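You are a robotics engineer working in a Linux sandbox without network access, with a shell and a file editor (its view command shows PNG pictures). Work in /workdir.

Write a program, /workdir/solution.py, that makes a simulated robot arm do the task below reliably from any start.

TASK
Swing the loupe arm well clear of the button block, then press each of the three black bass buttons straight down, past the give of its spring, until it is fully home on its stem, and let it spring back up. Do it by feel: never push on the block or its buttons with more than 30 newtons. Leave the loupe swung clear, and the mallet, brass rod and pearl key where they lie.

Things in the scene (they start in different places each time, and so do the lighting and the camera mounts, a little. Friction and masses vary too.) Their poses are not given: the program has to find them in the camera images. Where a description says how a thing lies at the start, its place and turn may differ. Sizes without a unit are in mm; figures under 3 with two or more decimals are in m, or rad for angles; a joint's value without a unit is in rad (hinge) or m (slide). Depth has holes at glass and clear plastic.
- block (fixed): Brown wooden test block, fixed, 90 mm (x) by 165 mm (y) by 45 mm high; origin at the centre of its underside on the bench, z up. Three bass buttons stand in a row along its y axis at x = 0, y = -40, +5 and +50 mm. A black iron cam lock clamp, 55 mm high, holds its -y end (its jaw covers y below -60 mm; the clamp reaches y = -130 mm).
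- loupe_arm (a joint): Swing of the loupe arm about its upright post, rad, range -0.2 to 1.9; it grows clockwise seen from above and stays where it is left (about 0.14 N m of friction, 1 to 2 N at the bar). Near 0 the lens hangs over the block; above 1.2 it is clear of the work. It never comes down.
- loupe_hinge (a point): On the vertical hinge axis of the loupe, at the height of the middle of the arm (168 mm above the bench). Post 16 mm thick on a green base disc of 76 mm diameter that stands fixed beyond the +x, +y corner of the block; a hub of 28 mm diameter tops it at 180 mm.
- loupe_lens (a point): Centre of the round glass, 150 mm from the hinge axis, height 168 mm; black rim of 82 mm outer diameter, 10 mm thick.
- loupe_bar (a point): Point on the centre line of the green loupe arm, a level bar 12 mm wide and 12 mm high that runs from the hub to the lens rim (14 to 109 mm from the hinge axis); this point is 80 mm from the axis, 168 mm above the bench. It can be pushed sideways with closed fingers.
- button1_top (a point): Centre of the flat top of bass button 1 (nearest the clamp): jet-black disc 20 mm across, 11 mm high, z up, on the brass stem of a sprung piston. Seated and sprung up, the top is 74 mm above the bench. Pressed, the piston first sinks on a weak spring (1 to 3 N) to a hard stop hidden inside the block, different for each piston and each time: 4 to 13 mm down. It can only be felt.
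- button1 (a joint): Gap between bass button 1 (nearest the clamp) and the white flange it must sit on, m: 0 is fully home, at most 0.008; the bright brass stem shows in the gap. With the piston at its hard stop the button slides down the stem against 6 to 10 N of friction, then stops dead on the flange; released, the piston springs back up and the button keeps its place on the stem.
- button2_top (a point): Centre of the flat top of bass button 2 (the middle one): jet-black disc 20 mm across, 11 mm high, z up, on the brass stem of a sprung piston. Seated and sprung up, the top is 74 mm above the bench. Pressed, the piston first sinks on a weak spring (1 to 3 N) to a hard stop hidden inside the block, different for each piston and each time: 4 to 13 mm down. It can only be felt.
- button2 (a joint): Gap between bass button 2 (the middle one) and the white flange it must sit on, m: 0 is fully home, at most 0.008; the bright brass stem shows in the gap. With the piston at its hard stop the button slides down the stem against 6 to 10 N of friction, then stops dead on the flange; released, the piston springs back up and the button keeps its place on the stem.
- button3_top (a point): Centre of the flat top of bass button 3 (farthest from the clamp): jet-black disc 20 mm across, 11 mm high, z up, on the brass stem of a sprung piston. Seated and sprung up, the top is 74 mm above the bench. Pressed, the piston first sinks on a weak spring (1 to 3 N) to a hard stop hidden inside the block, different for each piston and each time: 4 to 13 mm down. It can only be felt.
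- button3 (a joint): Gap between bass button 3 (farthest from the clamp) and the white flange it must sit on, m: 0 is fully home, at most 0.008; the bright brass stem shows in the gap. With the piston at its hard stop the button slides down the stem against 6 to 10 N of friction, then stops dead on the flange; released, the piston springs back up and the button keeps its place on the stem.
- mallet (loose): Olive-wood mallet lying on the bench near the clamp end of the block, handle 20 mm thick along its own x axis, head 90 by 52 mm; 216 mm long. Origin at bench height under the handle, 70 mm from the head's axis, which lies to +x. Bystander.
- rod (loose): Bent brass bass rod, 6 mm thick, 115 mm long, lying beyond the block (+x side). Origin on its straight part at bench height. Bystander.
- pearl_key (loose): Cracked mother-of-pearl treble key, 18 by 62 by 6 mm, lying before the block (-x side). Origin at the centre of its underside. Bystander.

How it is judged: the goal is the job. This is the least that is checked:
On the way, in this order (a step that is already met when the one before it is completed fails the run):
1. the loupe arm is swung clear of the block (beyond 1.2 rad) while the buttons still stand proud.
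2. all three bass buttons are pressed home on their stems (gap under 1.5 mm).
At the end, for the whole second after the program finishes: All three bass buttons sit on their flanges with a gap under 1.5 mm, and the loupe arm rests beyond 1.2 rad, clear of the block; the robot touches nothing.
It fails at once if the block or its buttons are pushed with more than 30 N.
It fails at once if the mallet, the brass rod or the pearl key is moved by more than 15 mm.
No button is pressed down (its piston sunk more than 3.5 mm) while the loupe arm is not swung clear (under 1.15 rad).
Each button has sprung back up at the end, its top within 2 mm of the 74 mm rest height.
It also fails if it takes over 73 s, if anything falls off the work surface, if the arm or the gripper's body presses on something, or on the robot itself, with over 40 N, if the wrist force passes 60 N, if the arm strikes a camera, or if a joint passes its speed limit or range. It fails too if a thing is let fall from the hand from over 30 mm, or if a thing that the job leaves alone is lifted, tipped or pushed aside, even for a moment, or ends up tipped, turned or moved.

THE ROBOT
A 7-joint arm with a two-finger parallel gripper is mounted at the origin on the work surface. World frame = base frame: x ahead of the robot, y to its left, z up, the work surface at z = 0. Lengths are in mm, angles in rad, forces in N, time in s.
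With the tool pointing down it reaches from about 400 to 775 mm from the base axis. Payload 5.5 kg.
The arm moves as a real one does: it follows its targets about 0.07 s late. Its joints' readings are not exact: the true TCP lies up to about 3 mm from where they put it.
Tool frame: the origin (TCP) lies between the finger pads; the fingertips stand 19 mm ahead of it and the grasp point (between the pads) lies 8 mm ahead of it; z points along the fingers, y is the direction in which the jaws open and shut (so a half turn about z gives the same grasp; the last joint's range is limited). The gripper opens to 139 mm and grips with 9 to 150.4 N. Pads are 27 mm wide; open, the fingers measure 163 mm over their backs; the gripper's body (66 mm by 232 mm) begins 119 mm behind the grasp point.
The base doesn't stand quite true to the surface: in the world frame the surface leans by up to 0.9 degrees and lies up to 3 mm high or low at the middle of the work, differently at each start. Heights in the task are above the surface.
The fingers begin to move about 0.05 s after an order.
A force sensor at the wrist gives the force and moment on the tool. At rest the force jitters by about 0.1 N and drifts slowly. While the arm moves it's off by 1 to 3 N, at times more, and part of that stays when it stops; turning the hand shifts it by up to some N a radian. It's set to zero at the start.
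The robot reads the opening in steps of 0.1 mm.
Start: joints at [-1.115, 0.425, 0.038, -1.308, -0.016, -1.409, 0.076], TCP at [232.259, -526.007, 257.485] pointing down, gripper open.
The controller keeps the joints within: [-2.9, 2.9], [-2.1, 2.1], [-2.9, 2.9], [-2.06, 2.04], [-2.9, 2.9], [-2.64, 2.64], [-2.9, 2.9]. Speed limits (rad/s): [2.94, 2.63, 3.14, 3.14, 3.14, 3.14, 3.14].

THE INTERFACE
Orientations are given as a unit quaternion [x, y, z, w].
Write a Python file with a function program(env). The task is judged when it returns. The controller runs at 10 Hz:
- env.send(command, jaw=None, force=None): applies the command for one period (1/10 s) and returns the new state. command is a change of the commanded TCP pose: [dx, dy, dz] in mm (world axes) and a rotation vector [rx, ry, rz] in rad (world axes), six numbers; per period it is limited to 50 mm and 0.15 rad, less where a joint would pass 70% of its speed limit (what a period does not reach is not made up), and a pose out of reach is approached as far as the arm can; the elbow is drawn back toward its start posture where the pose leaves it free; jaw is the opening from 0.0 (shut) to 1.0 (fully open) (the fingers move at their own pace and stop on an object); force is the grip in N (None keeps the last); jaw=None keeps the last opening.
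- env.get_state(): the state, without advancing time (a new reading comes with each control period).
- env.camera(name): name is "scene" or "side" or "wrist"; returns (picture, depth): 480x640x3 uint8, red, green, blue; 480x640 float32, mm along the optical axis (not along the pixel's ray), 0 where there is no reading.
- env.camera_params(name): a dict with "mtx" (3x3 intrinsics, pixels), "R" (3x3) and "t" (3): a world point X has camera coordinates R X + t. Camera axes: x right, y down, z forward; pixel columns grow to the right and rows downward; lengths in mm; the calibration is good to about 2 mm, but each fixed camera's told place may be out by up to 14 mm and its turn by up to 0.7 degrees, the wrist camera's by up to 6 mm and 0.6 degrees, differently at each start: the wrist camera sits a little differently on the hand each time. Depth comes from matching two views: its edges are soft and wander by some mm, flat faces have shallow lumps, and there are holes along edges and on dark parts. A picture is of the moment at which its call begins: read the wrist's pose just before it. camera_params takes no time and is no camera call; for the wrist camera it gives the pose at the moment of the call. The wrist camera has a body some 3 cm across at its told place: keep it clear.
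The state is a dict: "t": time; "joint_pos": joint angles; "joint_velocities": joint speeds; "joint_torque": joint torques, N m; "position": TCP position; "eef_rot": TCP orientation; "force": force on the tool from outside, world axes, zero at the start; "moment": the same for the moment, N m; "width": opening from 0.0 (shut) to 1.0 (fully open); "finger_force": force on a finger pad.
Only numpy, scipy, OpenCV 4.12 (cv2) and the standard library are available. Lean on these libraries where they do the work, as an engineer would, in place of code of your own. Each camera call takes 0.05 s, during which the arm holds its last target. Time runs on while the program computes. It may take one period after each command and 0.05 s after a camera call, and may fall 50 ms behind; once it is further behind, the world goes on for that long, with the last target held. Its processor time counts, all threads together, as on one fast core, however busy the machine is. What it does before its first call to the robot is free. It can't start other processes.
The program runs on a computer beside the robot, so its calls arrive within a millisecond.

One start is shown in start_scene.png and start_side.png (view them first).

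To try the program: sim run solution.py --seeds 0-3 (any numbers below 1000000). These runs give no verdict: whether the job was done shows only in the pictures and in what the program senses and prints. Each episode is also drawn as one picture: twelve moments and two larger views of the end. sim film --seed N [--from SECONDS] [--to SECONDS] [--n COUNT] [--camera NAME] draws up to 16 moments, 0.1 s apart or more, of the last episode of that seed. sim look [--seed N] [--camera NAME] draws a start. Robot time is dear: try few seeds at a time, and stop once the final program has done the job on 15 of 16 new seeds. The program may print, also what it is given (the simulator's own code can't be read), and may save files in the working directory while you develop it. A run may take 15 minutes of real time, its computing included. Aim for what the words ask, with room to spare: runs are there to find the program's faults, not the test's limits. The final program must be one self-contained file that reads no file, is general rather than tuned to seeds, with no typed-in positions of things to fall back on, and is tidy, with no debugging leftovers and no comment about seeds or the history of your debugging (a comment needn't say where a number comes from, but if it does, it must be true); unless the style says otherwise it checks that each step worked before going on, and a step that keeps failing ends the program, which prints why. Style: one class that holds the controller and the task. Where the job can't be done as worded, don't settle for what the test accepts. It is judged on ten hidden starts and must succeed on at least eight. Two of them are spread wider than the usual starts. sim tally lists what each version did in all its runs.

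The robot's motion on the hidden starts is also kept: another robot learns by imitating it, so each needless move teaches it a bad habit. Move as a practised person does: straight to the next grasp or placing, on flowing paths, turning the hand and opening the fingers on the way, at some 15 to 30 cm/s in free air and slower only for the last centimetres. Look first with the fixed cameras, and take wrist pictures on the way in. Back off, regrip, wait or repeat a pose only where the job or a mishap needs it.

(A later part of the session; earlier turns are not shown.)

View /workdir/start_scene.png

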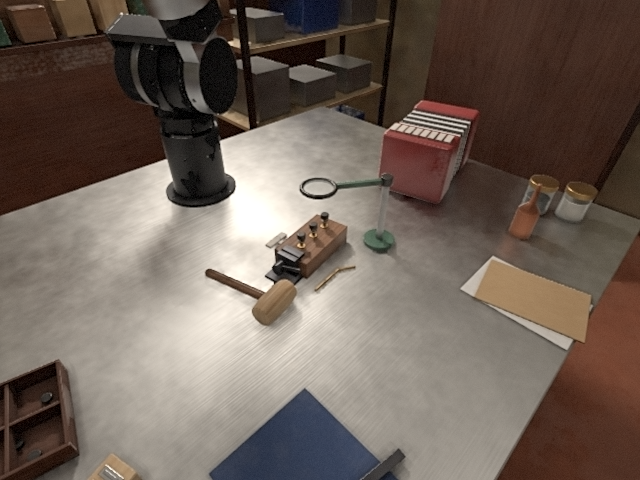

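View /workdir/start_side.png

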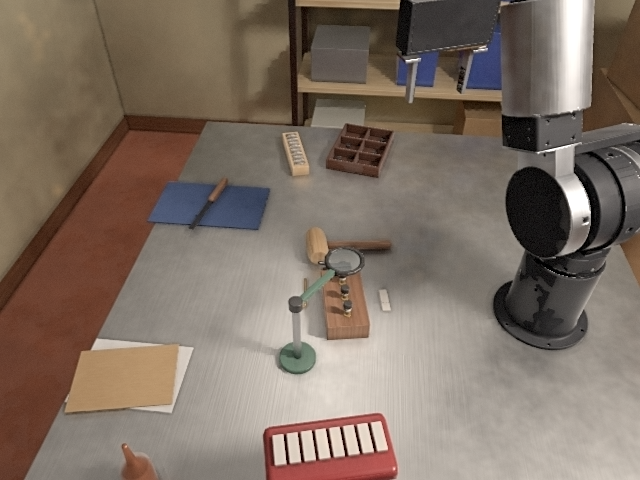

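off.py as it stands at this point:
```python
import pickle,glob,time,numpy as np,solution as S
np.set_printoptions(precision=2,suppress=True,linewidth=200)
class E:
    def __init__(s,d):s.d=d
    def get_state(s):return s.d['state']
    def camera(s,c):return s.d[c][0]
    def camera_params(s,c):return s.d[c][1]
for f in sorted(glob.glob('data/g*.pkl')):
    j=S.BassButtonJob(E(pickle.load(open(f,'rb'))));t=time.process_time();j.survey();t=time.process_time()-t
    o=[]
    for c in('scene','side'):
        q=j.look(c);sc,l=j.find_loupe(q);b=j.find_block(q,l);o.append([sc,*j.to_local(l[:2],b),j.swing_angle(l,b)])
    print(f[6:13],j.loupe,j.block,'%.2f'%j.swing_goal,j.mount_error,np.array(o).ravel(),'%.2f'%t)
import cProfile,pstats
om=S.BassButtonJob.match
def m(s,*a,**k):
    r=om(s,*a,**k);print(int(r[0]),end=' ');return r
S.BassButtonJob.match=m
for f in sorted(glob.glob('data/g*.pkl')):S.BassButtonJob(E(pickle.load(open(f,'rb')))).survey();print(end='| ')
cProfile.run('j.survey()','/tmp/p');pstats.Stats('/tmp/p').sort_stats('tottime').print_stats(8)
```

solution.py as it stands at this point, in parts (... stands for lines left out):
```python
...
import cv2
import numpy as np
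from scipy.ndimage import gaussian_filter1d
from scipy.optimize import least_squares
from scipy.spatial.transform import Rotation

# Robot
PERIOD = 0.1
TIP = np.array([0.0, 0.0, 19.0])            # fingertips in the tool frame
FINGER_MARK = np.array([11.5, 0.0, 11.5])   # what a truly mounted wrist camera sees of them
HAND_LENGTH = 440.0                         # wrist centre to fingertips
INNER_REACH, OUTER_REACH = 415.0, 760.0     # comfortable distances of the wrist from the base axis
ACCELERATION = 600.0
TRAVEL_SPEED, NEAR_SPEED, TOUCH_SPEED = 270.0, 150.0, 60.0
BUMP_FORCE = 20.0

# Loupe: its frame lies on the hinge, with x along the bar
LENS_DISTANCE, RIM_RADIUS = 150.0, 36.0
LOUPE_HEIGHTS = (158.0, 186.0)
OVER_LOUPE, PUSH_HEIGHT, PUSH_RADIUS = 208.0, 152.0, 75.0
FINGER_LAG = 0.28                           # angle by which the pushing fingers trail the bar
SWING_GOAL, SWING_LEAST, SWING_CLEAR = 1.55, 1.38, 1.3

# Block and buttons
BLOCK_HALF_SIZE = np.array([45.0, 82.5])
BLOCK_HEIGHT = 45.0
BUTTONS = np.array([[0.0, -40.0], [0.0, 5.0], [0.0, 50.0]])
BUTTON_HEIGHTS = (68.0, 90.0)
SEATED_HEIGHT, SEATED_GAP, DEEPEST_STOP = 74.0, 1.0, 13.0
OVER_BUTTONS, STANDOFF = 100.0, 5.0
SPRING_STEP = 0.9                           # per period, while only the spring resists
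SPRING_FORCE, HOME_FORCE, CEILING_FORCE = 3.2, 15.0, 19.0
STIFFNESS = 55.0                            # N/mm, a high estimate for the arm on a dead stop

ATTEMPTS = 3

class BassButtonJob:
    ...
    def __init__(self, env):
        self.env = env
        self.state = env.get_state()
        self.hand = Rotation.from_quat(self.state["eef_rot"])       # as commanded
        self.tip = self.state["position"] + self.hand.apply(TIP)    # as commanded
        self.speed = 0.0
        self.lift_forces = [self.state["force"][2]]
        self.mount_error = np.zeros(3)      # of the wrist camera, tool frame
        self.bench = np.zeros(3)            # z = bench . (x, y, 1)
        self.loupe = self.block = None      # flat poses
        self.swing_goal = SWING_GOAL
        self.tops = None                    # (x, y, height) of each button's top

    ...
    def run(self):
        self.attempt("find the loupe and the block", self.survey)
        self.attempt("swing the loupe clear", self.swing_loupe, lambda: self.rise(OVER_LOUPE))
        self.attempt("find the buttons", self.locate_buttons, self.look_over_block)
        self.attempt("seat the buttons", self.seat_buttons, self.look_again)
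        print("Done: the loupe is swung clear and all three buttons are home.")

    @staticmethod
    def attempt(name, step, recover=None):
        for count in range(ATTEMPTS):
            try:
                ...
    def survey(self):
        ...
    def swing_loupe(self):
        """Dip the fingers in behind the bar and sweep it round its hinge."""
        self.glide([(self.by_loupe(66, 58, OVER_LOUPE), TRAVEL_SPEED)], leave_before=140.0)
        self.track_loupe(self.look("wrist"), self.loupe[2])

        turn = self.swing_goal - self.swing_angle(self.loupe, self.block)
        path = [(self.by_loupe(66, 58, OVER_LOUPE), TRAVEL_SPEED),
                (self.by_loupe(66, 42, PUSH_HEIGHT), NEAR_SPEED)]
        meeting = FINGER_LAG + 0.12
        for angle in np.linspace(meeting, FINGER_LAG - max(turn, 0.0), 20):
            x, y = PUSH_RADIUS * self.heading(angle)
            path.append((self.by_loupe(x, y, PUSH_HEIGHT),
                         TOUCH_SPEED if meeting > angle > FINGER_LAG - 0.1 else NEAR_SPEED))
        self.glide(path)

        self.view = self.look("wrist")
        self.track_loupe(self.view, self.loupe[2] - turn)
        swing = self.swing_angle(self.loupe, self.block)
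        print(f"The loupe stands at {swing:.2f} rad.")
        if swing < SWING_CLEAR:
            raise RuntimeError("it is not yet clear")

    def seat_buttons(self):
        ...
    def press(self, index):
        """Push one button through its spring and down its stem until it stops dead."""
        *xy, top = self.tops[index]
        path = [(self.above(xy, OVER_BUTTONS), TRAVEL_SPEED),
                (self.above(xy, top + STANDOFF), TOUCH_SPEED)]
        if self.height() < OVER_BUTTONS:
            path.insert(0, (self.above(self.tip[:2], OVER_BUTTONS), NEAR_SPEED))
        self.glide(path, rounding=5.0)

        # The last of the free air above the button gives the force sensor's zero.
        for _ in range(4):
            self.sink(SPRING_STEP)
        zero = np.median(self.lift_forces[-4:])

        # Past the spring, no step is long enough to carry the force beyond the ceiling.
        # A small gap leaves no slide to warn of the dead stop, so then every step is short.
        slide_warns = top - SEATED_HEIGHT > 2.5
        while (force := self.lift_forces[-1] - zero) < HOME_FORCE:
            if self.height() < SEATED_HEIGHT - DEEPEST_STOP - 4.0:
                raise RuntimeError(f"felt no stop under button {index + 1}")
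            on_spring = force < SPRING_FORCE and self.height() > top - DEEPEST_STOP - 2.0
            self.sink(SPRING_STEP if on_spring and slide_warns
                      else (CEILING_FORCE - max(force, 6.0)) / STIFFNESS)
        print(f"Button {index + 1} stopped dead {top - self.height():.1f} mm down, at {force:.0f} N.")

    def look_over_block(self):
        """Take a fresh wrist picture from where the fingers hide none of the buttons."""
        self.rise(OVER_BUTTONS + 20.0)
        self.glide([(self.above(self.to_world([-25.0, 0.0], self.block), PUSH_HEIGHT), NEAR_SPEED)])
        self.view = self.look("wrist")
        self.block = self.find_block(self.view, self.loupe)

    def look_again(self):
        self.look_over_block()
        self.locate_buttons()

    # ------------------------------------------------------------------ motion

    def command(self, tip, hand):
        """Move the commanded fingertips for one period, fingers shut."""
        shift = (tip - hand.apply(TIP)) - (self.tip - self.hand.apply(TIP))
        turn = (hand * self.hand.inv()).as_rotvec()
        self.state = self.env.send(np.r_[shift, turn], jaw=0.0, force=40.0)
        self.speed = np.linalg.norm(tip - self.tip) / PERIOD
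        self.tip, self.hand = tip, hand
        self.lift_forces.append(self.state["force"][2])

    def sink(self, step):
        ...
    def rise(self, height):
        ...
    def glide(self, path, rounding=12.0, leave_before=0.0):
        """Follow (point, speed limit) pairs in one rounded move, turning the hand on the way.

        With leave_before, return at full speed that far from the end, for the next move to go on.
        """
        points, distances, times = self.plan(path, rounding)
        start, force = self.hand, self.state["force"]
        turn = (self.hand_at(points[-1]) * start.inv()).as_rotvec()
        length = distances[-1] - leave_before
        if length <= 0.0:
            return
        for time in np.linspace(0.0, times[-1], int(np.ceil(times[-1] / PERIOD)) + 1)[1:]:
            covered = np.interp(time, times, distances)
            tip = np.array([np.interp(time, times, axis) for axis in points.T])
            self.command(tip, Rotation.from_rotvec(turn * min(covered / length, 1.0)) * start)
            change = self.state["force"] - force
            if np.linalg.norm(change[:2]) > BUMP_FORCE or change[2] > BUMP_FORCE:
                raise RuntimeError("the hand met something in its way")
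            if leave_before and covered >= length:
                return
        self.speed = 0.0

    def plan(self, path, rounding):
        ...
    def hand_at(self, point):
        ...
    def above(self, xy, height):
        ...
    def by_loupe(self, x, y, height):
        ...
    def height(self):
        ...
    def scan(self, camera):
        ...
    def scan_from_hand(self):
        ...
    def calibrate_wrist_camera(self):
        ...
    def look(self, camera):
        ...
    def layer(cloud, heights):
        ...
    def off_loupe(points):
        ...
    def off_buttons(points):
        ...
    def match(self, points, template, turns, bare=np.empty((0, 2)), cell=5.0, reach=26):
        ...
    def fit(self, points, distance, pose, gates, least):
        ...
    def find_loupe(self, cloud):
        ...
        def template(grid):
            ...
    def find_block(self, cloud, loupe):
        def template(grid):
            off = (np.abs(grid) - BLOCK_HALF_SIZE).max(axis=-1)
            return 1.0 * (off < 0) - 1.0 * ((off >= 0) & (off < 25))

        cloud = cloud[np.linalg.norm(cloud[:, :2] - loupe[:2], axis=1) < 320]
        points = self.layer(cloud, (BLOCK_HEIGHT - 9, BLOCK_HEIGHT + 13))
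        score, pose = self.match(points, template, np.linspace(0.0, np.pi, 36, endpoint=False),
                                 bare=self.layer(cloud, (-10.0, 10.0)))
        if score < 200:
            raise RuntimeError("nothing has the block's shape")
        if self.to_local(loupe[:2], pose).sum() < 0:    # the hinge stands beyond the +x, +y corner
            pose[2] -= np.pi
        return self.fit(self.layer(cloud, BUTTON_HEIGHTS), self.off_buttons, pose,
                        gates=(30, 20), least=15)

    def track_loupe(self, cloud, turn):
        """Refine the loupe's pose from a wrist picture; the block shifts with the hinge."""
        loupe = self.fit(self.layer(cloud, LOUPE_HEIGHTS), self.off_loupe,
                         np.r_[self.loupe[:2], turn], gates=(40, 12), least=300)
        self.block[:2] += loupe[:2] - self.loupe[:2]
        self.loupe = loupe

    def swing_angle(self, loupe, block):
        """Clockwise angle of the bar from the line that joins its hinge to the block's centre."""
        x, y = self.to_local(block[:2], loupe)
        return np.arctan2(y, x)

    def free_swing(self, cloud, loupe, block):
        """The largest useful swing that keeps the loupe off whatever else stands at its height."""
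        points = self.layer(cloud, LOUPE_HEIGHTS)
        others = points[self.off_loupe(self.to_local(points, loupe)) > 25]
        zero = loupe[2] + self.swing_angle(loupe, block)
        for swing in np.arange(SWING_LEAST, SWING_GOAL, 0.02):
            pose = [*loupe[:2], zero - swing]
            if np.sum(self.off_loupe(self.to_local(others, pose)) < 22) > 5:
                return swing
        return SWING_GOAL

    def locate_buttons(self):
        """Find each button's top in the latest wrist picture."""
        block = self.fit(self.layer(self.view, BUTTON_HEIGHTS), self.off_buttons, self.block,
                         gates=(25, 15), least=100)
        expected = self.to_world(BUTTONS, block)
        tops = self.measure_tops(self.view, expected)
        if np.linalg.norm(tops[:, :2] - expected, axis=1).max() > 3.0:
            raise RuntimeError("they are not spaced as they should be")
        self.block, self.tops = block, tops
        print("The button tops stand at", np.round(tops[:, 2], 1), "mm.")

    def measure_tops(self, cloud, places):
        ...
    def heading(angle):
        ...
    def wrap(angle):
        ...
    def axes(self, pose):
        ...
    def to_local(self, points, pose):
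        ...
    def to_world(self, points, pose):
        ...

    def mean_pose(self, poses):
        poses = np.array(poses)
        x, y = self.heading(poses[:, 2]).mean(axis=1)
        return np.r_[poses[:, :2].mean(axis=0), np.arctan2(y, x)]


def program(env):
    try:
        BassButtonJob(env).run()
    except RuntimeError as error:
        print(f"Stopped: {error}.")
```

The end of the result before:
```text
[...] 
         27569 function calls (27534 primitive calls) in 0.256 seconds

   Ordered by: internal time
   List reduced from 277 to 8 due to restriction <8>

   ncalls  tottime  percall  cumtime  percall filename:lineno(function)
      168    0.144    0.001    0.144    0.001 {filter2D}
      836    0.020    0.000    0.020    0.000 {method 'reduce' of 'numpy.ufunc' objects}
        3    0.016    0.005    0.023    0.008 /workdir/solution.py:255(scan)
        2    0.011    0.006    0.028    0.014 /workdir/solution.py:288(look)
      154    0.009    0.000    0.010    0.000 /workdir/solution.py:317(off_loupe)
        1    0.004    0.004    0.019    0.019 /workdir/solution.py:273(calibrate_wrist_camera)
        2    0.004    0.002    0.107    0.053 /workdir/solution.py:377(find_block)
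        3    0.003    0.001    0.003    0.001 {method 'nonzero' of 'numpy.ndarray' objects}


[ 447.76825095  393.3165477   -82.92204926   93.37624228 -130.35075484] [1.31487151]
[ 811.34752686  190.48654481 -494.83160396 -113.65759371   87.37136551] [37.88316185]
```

```bash
cd /workdir; python3 - <<'E'
s=open('solution.py').read()
s=s.replace('''(BLOCK_HEIGHT - 9, BLOCK_HEIGHT + 13)''','''(BLOCK_HEIGHT - 6, BLOCK_HEIGHT + 6)''')
s=s.replace('''        return self.fit(self.layer(cloud, BUTTON_HEIGHTS), self.off_buttons, pose,
                        gates=(30, 20), least=15)
''','''        return self.fit_row(cloud, pose)

    def fit_row(self, cloud, block):
        """Refine the block's pose by its buttons, moving it one place if that explains more."""
        points = self.layer(cloud, BUTTON_HEIGHTS)
        block = self.fit(points, self.off_buttons, block, gates=(30, 20), least=15)
        pitch = BUTTONS[1] - BUTTONS[0]
        poses = [np.r_[self.to_world(places * pitch, block), block[2]] for places in (0, -1, 1)]
        counts = [np.sum(self.off_buttons(self.to_local(points, pose)) < 15) for pose in poses]
        block = poses[np.argmax(np.multiply(counts, [1.1, 1.0, 1.0]))]
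        return self.fit(points, self.off_buttons, block, gates=(15,), least=15)
''')
s=s.replace('''        block = self.fit(self.layer(self.view, BUTTON_HEIGHTS), self.off_buttons, self.block,
                         gates=(25, 15), least=100)
        expected = self.to_world(BUTTONS, block)
''','''        expected = self.to_world(BUTTONS, self.block)
''')
s=s.replace("        self.block, self.tops = block, tops\n","        self.tops = tops\n")
s=s.replace('''        self.track_loupe(self.view, self.loupe[2] - turn)
''','''        self.track_loupe(self.view, self.loupe[2] - turn)
        self.block = self.fit_row(self.view, self.block)
''')
s=s.replace('''        self.tops = None  ''','''        self.view = None                    # the latest wrist cloud of the buttons
        self.tops = None  ''')
s=s.replace("def program(env):\n","def program(env):\n    cv2.setNumThreads(1)\n")
open('solution.py','w').write(s)
E
OPENBLAS_NUM_THREADS=1 python3 off.py | head -15
cat > mkdev.py <<'E'
import sys
src=open('solution.py').read()
src+='''

import pickle
class Rec:
    def __init__(s,env): s.env=env;s.tr=[];s.pics=[];s.key=int(env.camera_params('scene')['t'][0]*1000)
    def send(s,c,**k):
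        st=s.env.send(c,**k);s.tr.append((np.array(c),st));return st
    def get_state(s): return s.env.get_state()
    def camera_params(s,c): return s.env.camera_params(c)
    def camera(s,c):
        st=s.env.get_state();p=s.env.camera_params(c);im=s.env.camera(c);s.pics.append((c,im,p,st));return im
def program(env):
    cv2.setNumThreads(1)
    r=Rec(env);print('key',r.key);j=BassButtonJob(r)
    try: body(j)
    except RuntimeError as e: print('STOP',e)
    finally: pickle.dump((r.tr,r.pics),open('/workdir/data/r%d.pkl'%r.key,'wb'))
'''+open(sys.argv[1]).read()
open('dev.py','w').write(src)
E
cat > body_stop.py <<'E'
def body(j):
    j.run()
    # probe the end stop to learn the true zero
    j.glide([(j.by_loupe(66,42,PUSH_HEIGHT),200)])
    for i in range(2): j.sink(0)
    f0=j.state['force'].copy();a=.56
    while a>-.4 and np.linalg.norm(j.state['force']-f0)<7:
        a-=.02 if a>.1 else .012
        j.command(j.by_loupe(*(75*j.heading(a)),PUSH_HEIGHT),j.hand)
    j.sink(0);v=j.look('wrist');j.track_loupe(v,j.loupe[2]+a-.28)
    print('stop at',j.swing_angle(j.loupe,j.block),'vs block',np.degrees(j.loupe[2]+1.9-j.block[2])%360,'hinge',j.to_local(j.loupe[:2],j.block),j.state['force']-f0)
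E
python3 mkdev.py body_stop.py; sim run dev.py --seeds 11; sim run dev.py --seeds 8
```

```text
-298660 [604.82 -18.39  -2.97] [ 470.68 -103.91   -0.34] 1.55 [-3.97  1.87  1.64] [136.   101.71 121.02   0.42 113.    94.91 128.93   0.37] 0.26
-300006 [607.81 186.9   -2.36] [527.69  47.27   0.23] 1.55 [-1.02 -2.12 -1.72] [112.   110.33 118.55   0.3  143.   109.81 116.37   0.24] 0.24
-310893 [644.67 220.46  -2.35] [542.44  97.04  -0.04] 1.55 [ 0.83  3.1  -0.78] [113.    99.05 126.81   0.12 124.    94.75 128.43   0.06] 0.23
-318148 [657.04  -7.13  -2.88] [515.54 -78.56  -0.36] 1.55 [ 2.49 -0.2   3.71] [144.   107.71 114.88   0.23 119.   107.76 117.64   0.18] 0.24
-319214 [579.67 101.38  -2.6 ] [468.12  -4.12  -0.1 ] 1.55 [ 2.31 -1.07 -4.12] [127.   101.47 115.3    0.25 119.    98.72 117.56   0.19] 0.24
-319632 [ 591.71 -122.88   -3.11] [ 432.15 -139.11   -0.73] 1.55 [-3.66  0.82  2.66] [146.   106.48 118.16   0.09 107.   109.19 119.32   0.05] 0.24
-323373 [644.02 109.07  -2.27] [539.08  -0.91  -0.05] 1.55 [ 0.92 -0.49 -3.02] [128.   100.75 116.02  -0.04 110.    98.87 113.29  -0.08] 0.24
-327470 [668.51  89.86  -2.21] [550.87 -24.53  -0.07] 1.55 [-2.71  1.1  -1.35] [143.   107.67 124.97  -0.14 117.   111.06 119.61  -0.19] 0.25
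-341494 [672.91 164.21  -2.38] [552.13  60.54  -0.15] 1.55 [ 0.17 -1.64 -1.61] [121.   105.64 120.83  -0.04 114.   101.91 120.56  -0.08] 0.25
-342816 [557.09 109.7   -2.46] [460.38  -8.04   0.07] 1.55 [5.21 1.12 3.2 ] [108.   103.74 113.98   0.22 128.   104.51 108.43   0.17] 0.23
-342913 [549.11  61.35  -2.53] [430.72 -50.59  -0.06] 1.55 [-0.1   1.41 -3.04] [123.   110.83 118.66   0.17 120.   111.37 119.67   0.12] 0.24
-347088 [459.45 316.59  -1.99] [429.   162.93   0.54] 1.55 [-1.73 -4.56 -0.26] [ 93.   104.23 118.09   0.25 142.   105.68 114.47   0.2 ] 0.22
-351405 [612.41 103.53  -1.83] [559.62 -51.62   0.4 ] 1.55 [ 0.88  2.35 -0.44] [147.   111.24 123.12  -0.05 115.   107.91 120.64  -0.09] 0.24
-372245 [666.04  49.08  -2.64] [522.21  -8.64  -0.42] 1.55 [-2.45 -4.44  4.22] [137.   106.7  111.64  -0.09 113.   107.92 111.99  -0.15] 0.25
136 686 113 702 | 112 718 143 720 | 113 649 124 828 | 144 716 119 761 | 127 655 119 851 | 146 717 107 712 | 128 693 110 836 | 143 694 117 837 | 121 696 114 832 | 108 657 128 809 | 123 660 120 864 | 93 720 142 638 | 147 727 115 761 | 137 685 113 777 | 137 685 113 777 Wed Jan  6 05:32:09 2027    /tmp/p
seed 11: ran (29.44 s, 0.19 s of it while the program computed)
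  peaks (forces smoothed over 0.04 s; joint_speed as a share of its limit): {'wrist_N': 15.43, 'joint_speed': 0.16}
  printed:
    key -298660
    The loupe stands at 1.55 rad.
    The button tops stand at [78.9 79.6 78.3] mm.
    Button 3 stopped dead 16.3 mm down, at 16 N.
    Button 2 stopped dead 17.3 mm down, at 15 N.
    Button 1 stopped dead 20.1 mm down, at 15 N.
    The button tops stand at [74.  74.1 74. ] mm.
    Done: the loupe is swung clear and all three buttons are home.
    stop at 1.9956463012768428 vs block 225.46315972512375 hinge [100.01507881 123.25868428] [-7.87332792 -3.5803063   7.08623805]
seed 11 drawn, picture: /workdir/pics/film_16_11.png
1 run
seed 8: ran (29.14 s, 0.19 s of it while the program computed)
  peaks (forces smoothed over 0.04 s; joint_speed as a share of its limit): {'wrist_N': 16.49, 'joint_speed': 0.15}
  printed:
    key -300006
    The loupe stands at 1.55 rad.
    The button tops stand at [77.5 78.2 79. ] mm.
    Button 3 stopped dead 19.3 mm down, at 15 N.
    Button 2 stopped dead 18.0 mm down, at 16 N.
    Button 1 stopped dead 19.6 mm down, at 16 N.
    The button tops stand at [73.9 74.  73.9] mm.
    Done: the loupe is swung clear and all three buttons are home.
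    stop at 1.880653646639307 vs block 227.12510302920123 hinge [111.11438089 115.12919851] [-4.81512392 -7.41704438  6.34138527]
seed 8 drawn, picture: /workdir/pics/film_17_8.png
1 run
```

```bash
cd /workdir; cat > plot.py <<'E'
import pickle,sys,numpy as np,cv2
rows=[]
for k in sys.argv[1:]:
    tr,pics=pickle.load(open(f'data/r{k}.pkl','rb'))
    t=np.array([s['t'] for _,s in tr]);P=np.array([s['position'] for _,s in tr]);F=np.array([s['force'] for _,s in tr])
    v=np.r_[0,np.linalg.norm(np.diff(P,axis=0),axis=1)/np.diff(t)]
    I=np.full((330,1700,3),255,np.uint8)
    for f in range(-10,25,5):cv2.line(I,(0,230-f*9),(1700,230-f*9),(220,220,220) if f else (150,150,150));cv2.putText(I,str(f),(0,230-f*9),0,.4,(0,0,0))
    for x in range(0,30):cv2.putText(I,str(x),(x*65,325),0,.4,(0,0,0))
    for y,c in ((F[:,0],(0,0,255)),(F[:,1],(0,160,0)),(F[:,2],(255,0,0)),(v/15,(0,0,0)),((P[:,2]-70)/8,(200,0,200))):
        cv2.polylines(I,[np.c_[t*65,230-9*y].astype(np.int32)],False,c,1,cv2.LINE_AA)
    rows.append(I)
cv2.imwrite('pics/plot.png',np.vstack(rows))
E
python3 plot.py -298660 -300006
python3 - <<'E'
import pickle,numpy as np
for k in (-298660,-300006):
    tr,pics=pickle.load(open(f'/workdir/data/r{k}.pkl','rb'))
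    o=[];prev=False
    for c,s in tr:
        m=abs(c[2]+.9)<1e-6
        if m:o.append('%.1f:%.1f'%(s['position'][2]-19,s['force'][2]))
        elif prev:print(' '.join(o));o=[]
        prev=m
E
```

View /workdir/pics/plot.png

View /workdir/pics/film_16_11.png

```text
81.3:-0.2 81.1:0.2 80.8:0.4 79.9:0.2 78.7:0.3 77.7:0.0 76.8:0.2 75.9:0.2 75.1:-0.1 74.2:0.9 73.4:1.0 72.5:1.2 71.7:1.3 70.8:0.9 70.0:1.3 69.1:1.6 68.2:1.9 67.2:1.8 66.3:7.1
83.3:-0.6 83.0:-0.1 82.6:0.1 81.9:0.5 80.8:-0.1 79.7:0.1 78.7:0.4 77.9:-0.2 77.0:-0.1 76.1:0.8 75.2:0.7 74.3:1.3 73.4:1.2 72.5:1.4 71.6:1.7 70.7:1.5 69.8:1.6 68.9:1.7 68.1:9.0
82.9:-0.2 82.6:0.3 82.2:0.1 81.6:0.0 80.6:0.1 79.5:0.2 78.5:0.1 77.6:0.2 76.7:-0.0 75.8:0.1 74.9:0.9 74.0:0.9 73.1:1.4 72.2:1.1 71.3:1.5 70.4:1.2 69.5:1.6 68.6:1.4 67.7:2.2 66.8:1.9 65.9:2.2 65.0:2.5 64.2:7.3
84.6:-0.3 84.4:0.1 84.1:0.0 83.2:0.2 82.1:0.1 81.1:-0.2 80.3:0.1 79.4:-0.0 78.5:0.2 77.6:0.6 76.8:0.5 75.9:0.9 75.0:1.4 74.1:1.2 73.3:1.6 72.4:1.6 71.6:1.4 70.7:1.6 69.7:1.8 68.8:1.8 67.9:1.9 67.1:7.7
84.2:-0.7 84.0:0.1 83.6:0.2 82.9:0.5 81.8:0.2 80.7:-0.2 79.7:-0.0 78.8:-0.2 77.9:0.1 77.0:0.4 76.1:0.4 75.2:0.8 74.3:0.8 73.4:0.9 72.5:1.4 71.6:1.4 70.7:1.7 69.8:1.6 68.9:1.9 68.0:1.7 67.2:9.0
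83.9:-0.4 83.5:-0.0 83.1:-0.1 82.4:0.2 81.3:0.1 80.2:-0.1 79.2:-0.0 78.3:-0.1 77.4:-0.0 76.5:0.3 75.6:0.6 74.7:0.9 73.8:1.1 72.9:1.0 72.0:1.3 71.1:1.5 70.2:1.5 69.3:1.7 68.4:2.0 67.5:1.9 66.6:2.1 65.7:2.2 64.8:2.3
```

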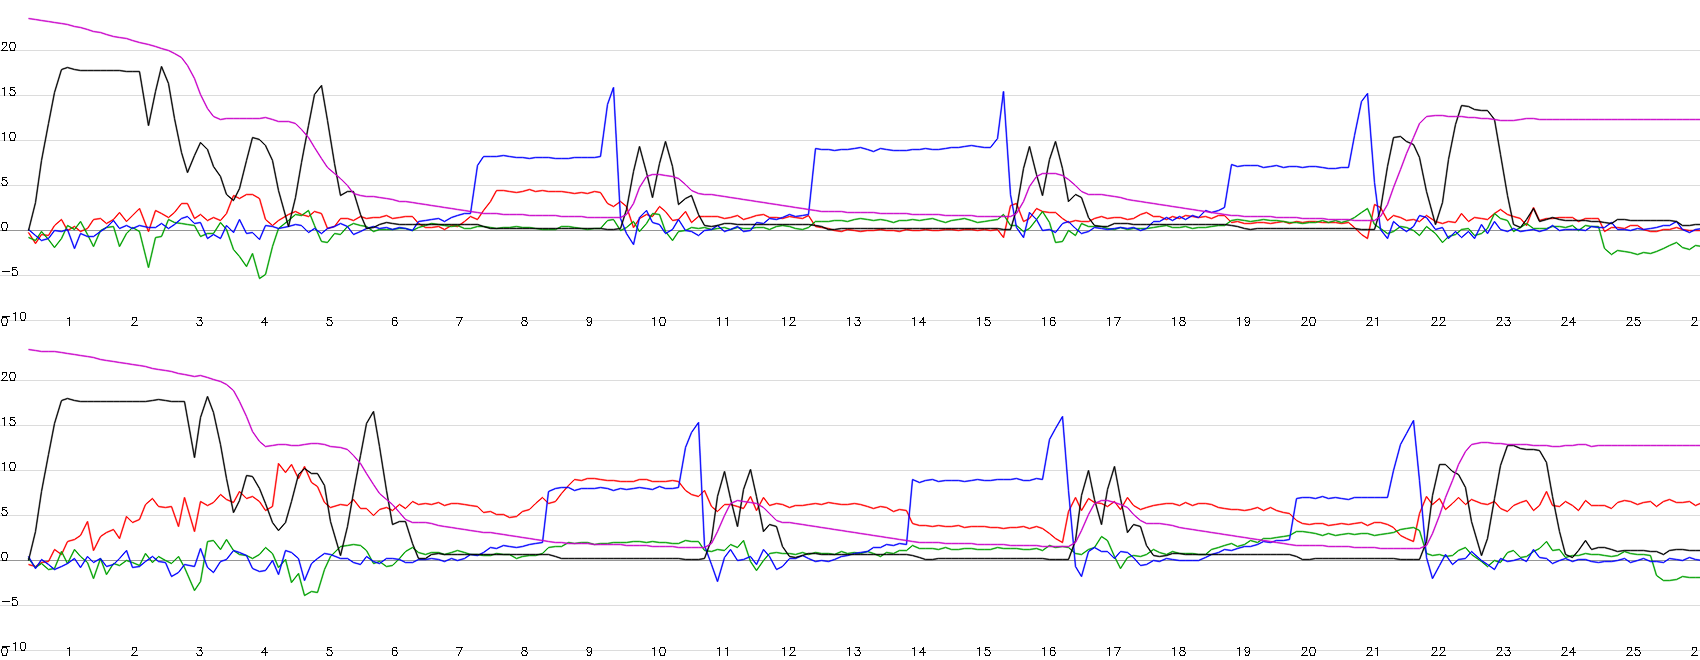

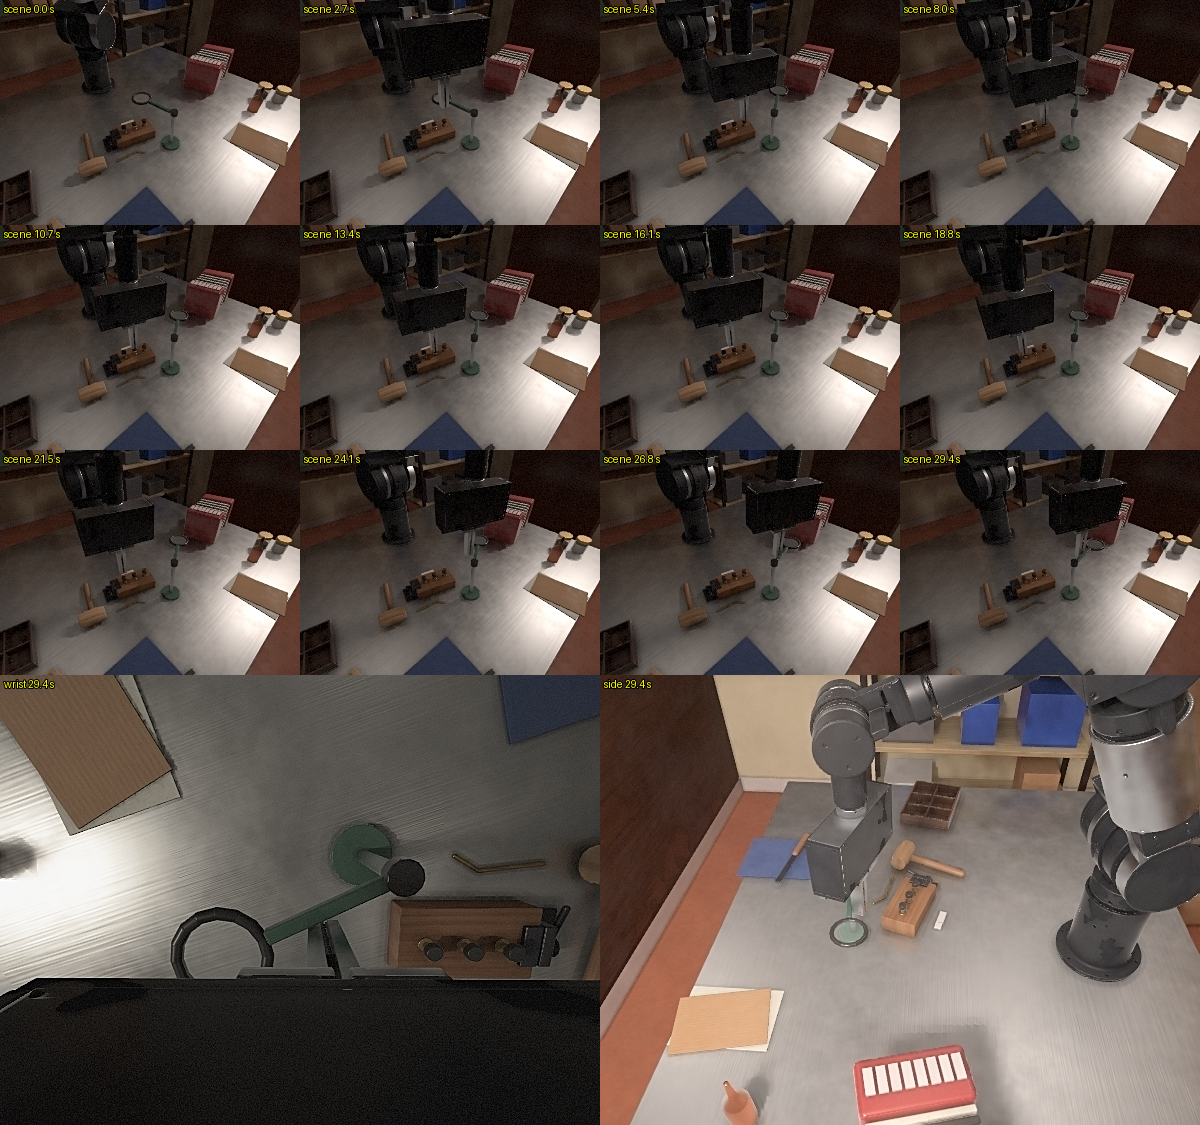

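```bash
cd /workdir; cat > an6.py <<'E'
import pickle,glob,numpy as np,solution as S
np.set_printoptions(precision=2,suppress=True,linewidth=200)
class E:
    def __init__(s,d):s.d=d
    def get_state(s):return s.d['state']
    def camera(s,c):return s.d[c][0]
    def camera_params(s,c):return s.d[c][1]
A=[]
for f in sorted(glob.glob('data/g*.pkl')):
    j=S.BassButtonJob(E(pickle.load(open(f,'rb'))));j.calibrate_wrist_camera();P,_,_=j.scan_from_hand()
    c=P[(P[:,2]<-110)&(P[:,2]>-140)&(abs(P[:,1])>75)&(P[:,0]<35)]
    b=P[(abs(P[:,1])<60)&(P[:,2]<-100)]
    x=np.median(b[:,0])
    A.append([j.mount_error[2],np.median(c[:,2]),x,j.mount_error[0]])
    print(f[6:13],j.mount_error,len(c),np.percentile(c[:,2],[25,50,75]),np.percentile(c[:,0],[5,50,95]),np.percentile(b[:,0],[25,50,75]),np.percentile(b[:,2],[5,50,95]))
print(np.mean(A,0),np.std(A,0),np.corrcoef(np.array(A).T))
E
python3 an6.py
```

```text
-298660 [-3.97  1.87  1.64] 4828 [-134.5  -129.14 -123.99] [26.95 27.78 28.38] [27.55 27.84 28.13] [-173.26 -157.43 -126.28]
-300006 [-1.02 -2.12 -1.72] 3864 [-134.98 -130.36 -125.58] [26.67 31.15 31.75] [30.57 30.87 31.19] [-176.01 -161.   -129.72]
-310893 [ 0.83  3.1  -0.78] 3988 [-135.05 -130.37 -125.97] [26.67 31.81 32.4 ] [31.39 31.69 31.98] [-176.56 -161.32 -130.62]
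-318148 [ 2.49 -0.2   3.71] 4660 [-134.16 -128.4  -122.93] [32.91 33.55 34.49] [33.73 34.04 34.35] [-178.71 -162.7  -126.09]
-319214 [ 2.31 -1.07 -4.12] 3111 [-134.58 -129.69 -123.68] [28.68 34.14 34.77] [33.9  34.19 34.49] [-178.92 -163.7  -132.27]
-319632 [-3.66  0.82  2.66] 4563 [-134.37 -129.53 -124.71] [26.96 28.23 28.86] [27.63 27.95 28.26] [-173.35 -158.19 -127.01]
-323373 [ 0.92 -0.49 -3.02] 3635 [-134.99 -130.43 -126.02] [27.57 32.68 33.27] [32.57 32.86 33.15] [-177.74 -162.61 -131.27]
-327470 [-2.71  1.1  -1.35] 4201 [-134.98 -130.3  -125.6 ] [23.88 28.78 29.47] [28.8  29.1  29.41] [-174.35 -159.42 -129.16]
-341494 [ 0.17 -1.64 -1.61] 3988 [-134.8  -130.15 -125.68] [29.06 31.93 32.93] [32.26 32.58 32.91] [-177.57 -162.55 -130.53]
-342816 [5.21 1.12 3.2 ] 28 [-115.28 -113.01 -111.24] [33.12 34.11 34.82] [36.34 36.64 36.93] [-180.26 -164.51 -128.68]
-342913 [-0.1   1.41 -3.04] 3632 [-134.38 -129.82 -122.92] [26.24 31.63 32.36] [31.81 32.1  32.4 ] [-177.1  -162.19 -131.89]
-347088 [-1.73 -4.56 -0.26] 3804 [-134.41 -129.89 -125.29] [26.23 29.84 30.5 ] [29.89 30.19 30.49] [-175.35 -160.36 -129.1 ]
-351405 [ 0.88  2.35 -0.44] 3885 [-135.11 -130.29 -125.91] [27.64 31.83 32.44] [31.48 31.79 32.08] [-176.62 -161.23 -129.76]
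-372245 [-2.45 -4.44  4.22] 4850 [-133.62 -128.09 -122.99] [28.15 28.88 29.55] [28.76 29.07 29.36] [-174.23 -158.81 -125.54]
[  -0.06 -128.53   31.49   -0.2 ] [2.61 4.36 2.44 2.49] [[ 1.    0.46 -0.16 -0.09]
 [ 0.46  1.    0.56  0.57]
 [-0.16  0.56  1.    0.99]
 [-0.09  0.57  0.99  1.  ]]
```

```bash
cd /workdir; python3 - <<'E'
s=open('solution.py').read()
def rep(a,b):
    global s
    assert s.count(a)==1,a
    s=s.replace(a,b)
rep("np.array([11.5, 0.0, 11.5])   # what a truly mounted wrist camera sees of them","np.array([13.0, 0.0, 13.0])   # finger front, jaw middle and finger end in a true picture")
rep("270.0, 150.0, 60.0","270.0, 150.0, 70.0")
rep("SWING_GOAL, SWING_LEAST","LOUPE_ZERO = np.radians(228.0)              # the bar's direction in the block's frame at no swing\nSWING_GOAL, SWING_LEAST")
rep("OVER_BUTTONS, STANDOFF = 100.0, 5.0","OVER_BUTTONS, STANDOFF = 102.0, 5.0")
rep('''        self.lift_forces = [self.state["force"][2]]''','''        self.forces = [self.state["force"]]''')
rep('''        self.lift_forces.append(self.state["force"][2])''','''        self.forces.append(self.state["force"])''')
rep("np.median(self.lift_forces[-4:])","np.median(self.forces[-4:], axis=0)[2]")
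rep("self.lift_forces[-1] - zero","self.forces[-1][2] - zero")
rep("DEEPEST_STOP - 4.0","DEEPEST_STOP - 7.0")
rep("self.glide(path, rounding=5.0)","self.glide(path, rounding=9.0)")
rep('''        start, force = self.hand, self.state["force"]
''','''        start = self.hand
''')
rep('''            change = self.state["force"] - force
''','''            change = self.forces[-1] - self.forces[-6:][0]
''')
rep('''        self.state = env.get_state()
        self.hand = Rotation.from_quat(self.state["eef_rot"])       # as commanded
        self.tip = self.state["position"] + self.hand.apply(TIP)    # as commanded
        self.speed = 0.0
        self.forces = [self.state["force"]]''','''        state = env.get_state()
        self.hand = Rotation.from_quat(state["eef_rot"])        # as commanded
        self.tip = state["position"] + self.hand.apply(TIP)     # as commanded
        self.speed = 0.0
        self.forces = [state["force"]]''')
rep("        self.state = self.env.send(","        state = self.env.send(")
rep('self.forces.append(self.state["force"])','self.forces.append(state["force"])')
rep('''        """Clockwise angle of the bar from the line that joins its hinge to the block's centre."""
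        x, y = self.to_local(block[:2], loupe)
        return np.arctan2(y, x)
''','''        """The loupe's swing, which grows clockwise seen from above."""
        return self.wrap(block[2] + LOUPE_ZERO - loupe[2])
''')
rep("        zero = loupe[2] + self.swing_angle(loupe, block)\n","")
rep("pose = [*loupe[:2], zero - swing]","pose = [*loupe[:2], block[2] + LOUPE_ZERO - swing]")
rep('''        self.attempt("find the loupe and the block", self.survey)
        self.attempt("swing the loupe clear", self.swing_loupe, lambda: self.rise(OVER_LOUPE))
        self.attempt("find the buttons", self.locate_buttons, self.look_over_block)
        self.attempt("seat the buttons", self.seat_buttons, self.look_again)
        print("Done: the loupe is swung clear and all three buttons are home.")
''','''        try:
            self.attempt("find the loupe and the block", self.survey)
            self.attempt("swing the loupe clear", self.swing_loupe, self.look_over_loupe)
            self.attempt("find the buttons", self.locate_buttons, self.look_over_block)
            self.attempt("seat the buttons", self.seat_buttons, self.relocate_buttons)
            print("Done: the loupe is swung clear and all three buttons are home.")
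        except RuntimeError as error:
            print(f"Stopped: {error}.")
            self.rise(OVER_LOUPE)
''')
rep('''    try:
        BassButtonJob(env).run()
    except RuntimeError as error:
        print(f"Stopped: {error}.")
''','''    BassButtonJob(env).run()
''')
rep("def look_again(self)","def relocate_buttons(self)")
rep('''    def look_over_block(self):''','''    def look_over_loupe(self):
        """Rise and search the whole swing for a bar that is not where it was thought to be."""
        self.rise(OVER_LOUPE)
        points = self.layer(self.look("wrist"), LOUPE_HEIGHTS)[::4]
        turns = self.block[2] + LOUPE_ZERO - np.arange(-0.3, 2.0, 0.05)
        offs = [self.off_loupe(self.to_local(points, [*self.loupe[:2], turn])) for turn in turns]
        self.loupe[2] = turns[np.argmax([np.sum(off < 12) - np.sum((off > 15) & (off < 30))
                                         for off in offs])]

    def look_over_block(self):''')
rep('''self.track_loupe(self.look("wrist"), self.loupe[2])''','''self.track_loupe(self.look("wrist"), self.loupe[2], doubt=40.0)''')
rep('''self.track_loupe(self.view, self.loupe[2] - turn)''','''self.track_loupe(self.view, self.loupe[2] - turn, doubt=20.0)''')
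rep("def track_loupe(self, cloud, turn):","def track_loupe(self, cloud, turn, doubt):")
rep("gates=(40, 12)","gates=(doubt, 12)")
rep('''        self.block = self.find_block(self.view, self.loupe)
''','''        self.block = self.find_block(self.view, self.loupe)
''')
open('solution.py','w').write(s)
E
OPENBLAS_NUM_THREADS=1 python3 off.py | head -14 | cut -c1-90
cat > body_plain.py <<'E'
def body(j):
    tl=j.track_loupe
    def t(c,turn,doubt):
        o=np.r_[j.loupe[:2],turn];tl(c,turn,doubt);n=(j.off_loupe(j.to_local(j.layer(c,LOUPE_HEIGHTS),j.loupe))<12).sum();print('  track',np.round(j.loupe-o,2),n)
    j.track_loupe=t
    j.run();print('  block',j.block.round(2),'hinge',j.to_local(j.loupe[:2],j.block).round(0),'goal',j.swing_goal,'mount',j.mount_error.round(1))
E
python3 mkdev.py body_plain.py; sim run dev.py --seeds 1-3
```

```text
-298660 [604.82 -18.39  -2.97] [ 470.68 -103.91   -0.34] 1.55 [-5.47  1.87  0.14] [136.   
-300006 [607.81 186.9   -2.36] [527.69  47.27   0.23] 1.55 [-2.52 -2.12 -3.22] [112.   110
-310893 [644.67 220.46  -2.35] [542.44  97.04  -0.04] 1.55 [-0.67  3.1  -2.28] [113.    99
-318148 [657.04  -7.13  -2.88] [515.54 -78.56  -0.36] 1.55 [ 0.99 -0.2   2.21] [144.   107
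-319214 [579.67 101.38  -2.6 ] [468.12  -4.12  -0.1 ] 1.55 [ 0.81 -1.07 -5.62] [127.   101
-319632 [ 591.71 -122.88   -3.11] [ 432.15 -139.11   -0.73] 1.55 [-5.16  0.82  1.16] [146.
-323373 [644.02 109.07  -2.27] [539.08  -0.91  -0.05] 1.55 [-0.58 -0.49 -4.52] [128.   100
-327470 [668.51  89.86  -2.21] [550.87 -24.53  -0.07] 1.55 [-4.21  1.1  -2.85] [143.   107
-341494 [672.91 164.21  -2.38] [552.13  60.54  -0.15] 1.55 [-1.33 -1.64 -3.11] [121.   105
-342816 [557.09 109.7   -2.46] [460.38  -8.04   0.07] 1.55 [3.71 1.12 1.7 ] [108.   103.74
-342913 [549.11  61.35  -2.53] [430.72 -50.59  -0.06] 1.55 [-1.6   1.41 -4.54] [123.   110
-347088 [459.45 316.59  -1.99] [429.   162.93   0.54] 1.55 [-3.23 -4.56 -1.76] [ 93.   104
-351405 [612.41 103.53  -1.83] [559.62 -51.62   0.4 ] 1.55 [-0.62  2.35 -1.94] [147.   111
-372245 [666.04  49.08  -2.64] [522.21  -8.64  -0.42] 1.55 [-3.95 -4.44  2.72] [137.   106
seed 1: ran (23.82 s, 0.23 s of it while the program computed)
  peaks (forces smoothed over 0.04 s; joint_speed as a share of its limit): {'wrist_N': 17.0, 'joint_speed': 0.18}
  printed:
    key -347088
      track [-0.74  1.35 -0.  ] 4889
      track [-0.61  2.05 -0.03] 4415
    The loupe stands at 1.55 rad.
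    The button tops stand at [80.8 80.  79.2] mm.
    Button 3 stopped dead 8.4 mm down, at 16 N.
    Button 2 stopped dead 13.5 mm down, at 15 N.
    Button 1 stopped dead 16.2 mm down, at 16 N.
    The button tops stand at [74.  74.1 73.8] mm.
    Done: the loupe is swung clear and all three buttons are home.
      block [425.6  168.36   0.53] hinge [105. 115.] goal 1.55 mount [-3.3 -4.6 -3. ]
seed 2: ran (22.41 s, 0.21 s of it while the program computed)
  peaks (forces smoothed over 0.04 s; joint_speed as a share of its limit): {'wrist_N': 16.55, 'joint_speed': 0.2}
  printed:
    key -319632
      track [ -8.21 -14.67  -0.02] 2062
      track [ 1.08  3.49 -0.03] 4279
    The loupe stands at 1.57 rad.
    The button tops stand at [78.4 80.4 79. ] mm.
    Button 3 stopped dead 14.4 mm down, at 15 N.
    Button 2 stopped dead 15.2 mm down, at 16 N.
    Button 1 stopped dead 16.9 mm down, at 15 N.
    The button tops stand at [73.9 73.9 73.9] mm.
    Done: the loupe is swung clear and all three buttons are home.
      block [ 425.28 -148.7    -0.75] hinge [107. 119.] goal 1.55 mount [-5.   0.9  2.4]
seed 3: ran (23.01 s, 0.21 s of it while the program computed)
  peaks (forces smoothed over 0.04 s; joint_speed as a share of its limit): {'wrist_N': 16.2, 'joint_speed': 0.15}
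  printed:
    key -323373
      track [ 0.87 -6.38 -0.02] 4186
      track [-0.78  3.16 -0.04] 4378
    The loupe stands at 1.57 rad.
    The button tops stand at [80.4 79.4 78.9] mm.
    Button 3 stopped dead 14.1 mm down, at 15 N.
    Button 2 stopped dead 14.7 mm down, at 16 N.
    Button 1 stopped dead 9.5 mm down, at 16 N.
    The button tops stand at [73.9 73.9 73.9] mm.
    Done: the loupe is swung clear and all three buttons are home.
      block [ 5.3821e+02 -2.4500e+00 -7.0000e-02] hinge [ 99. 115.] goal 1.55 mount [-0.7 -0.5 -4.8]
seed 1 drawn, picture: /workdir/pics/film_20_1.png
seed 2 drawn, picture: /workdir/pics/film_20_2.png
seed 3 drawn, picture: /workdir/pics/film_20_3.png
3 run
```

```bash
cd /workdir; python3 plot.py -347088 -319632 -323373; sim film --seed 1 --from 2.8 --to 7.3 --n 16 --camera side
```

View /workdir/pics/plot.png

```text
picture: /workdir/pics/part_0_1.png
```

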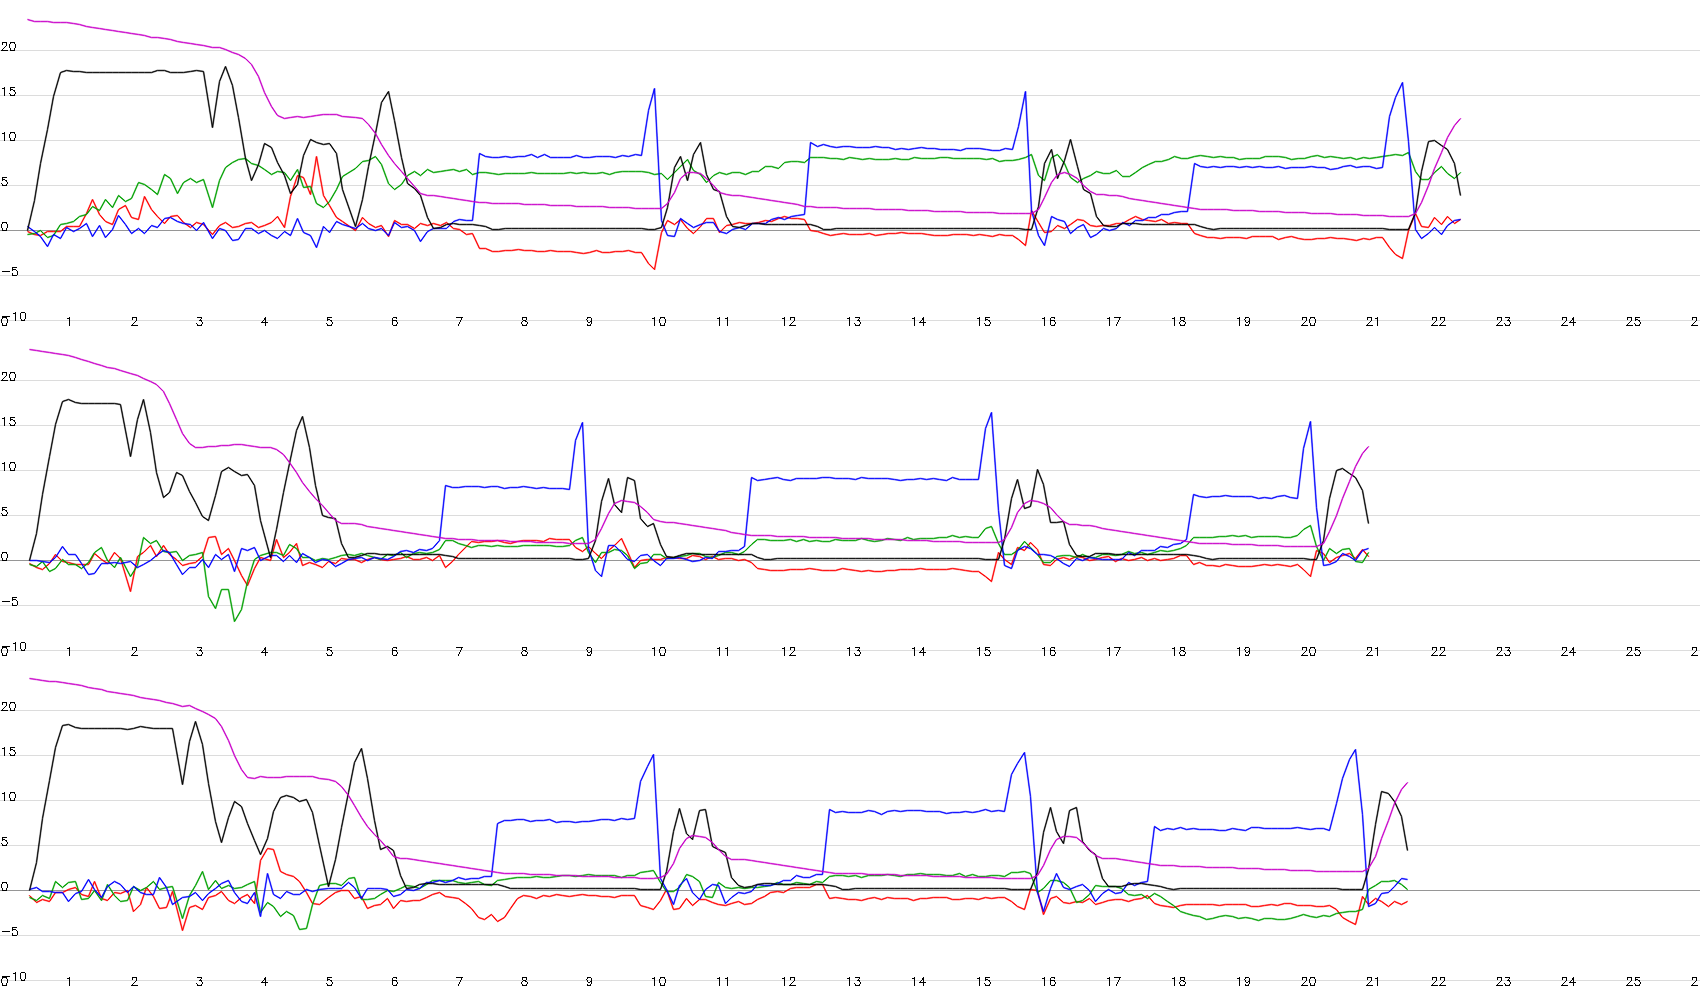

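View /workdir/pics/part_0_1.png

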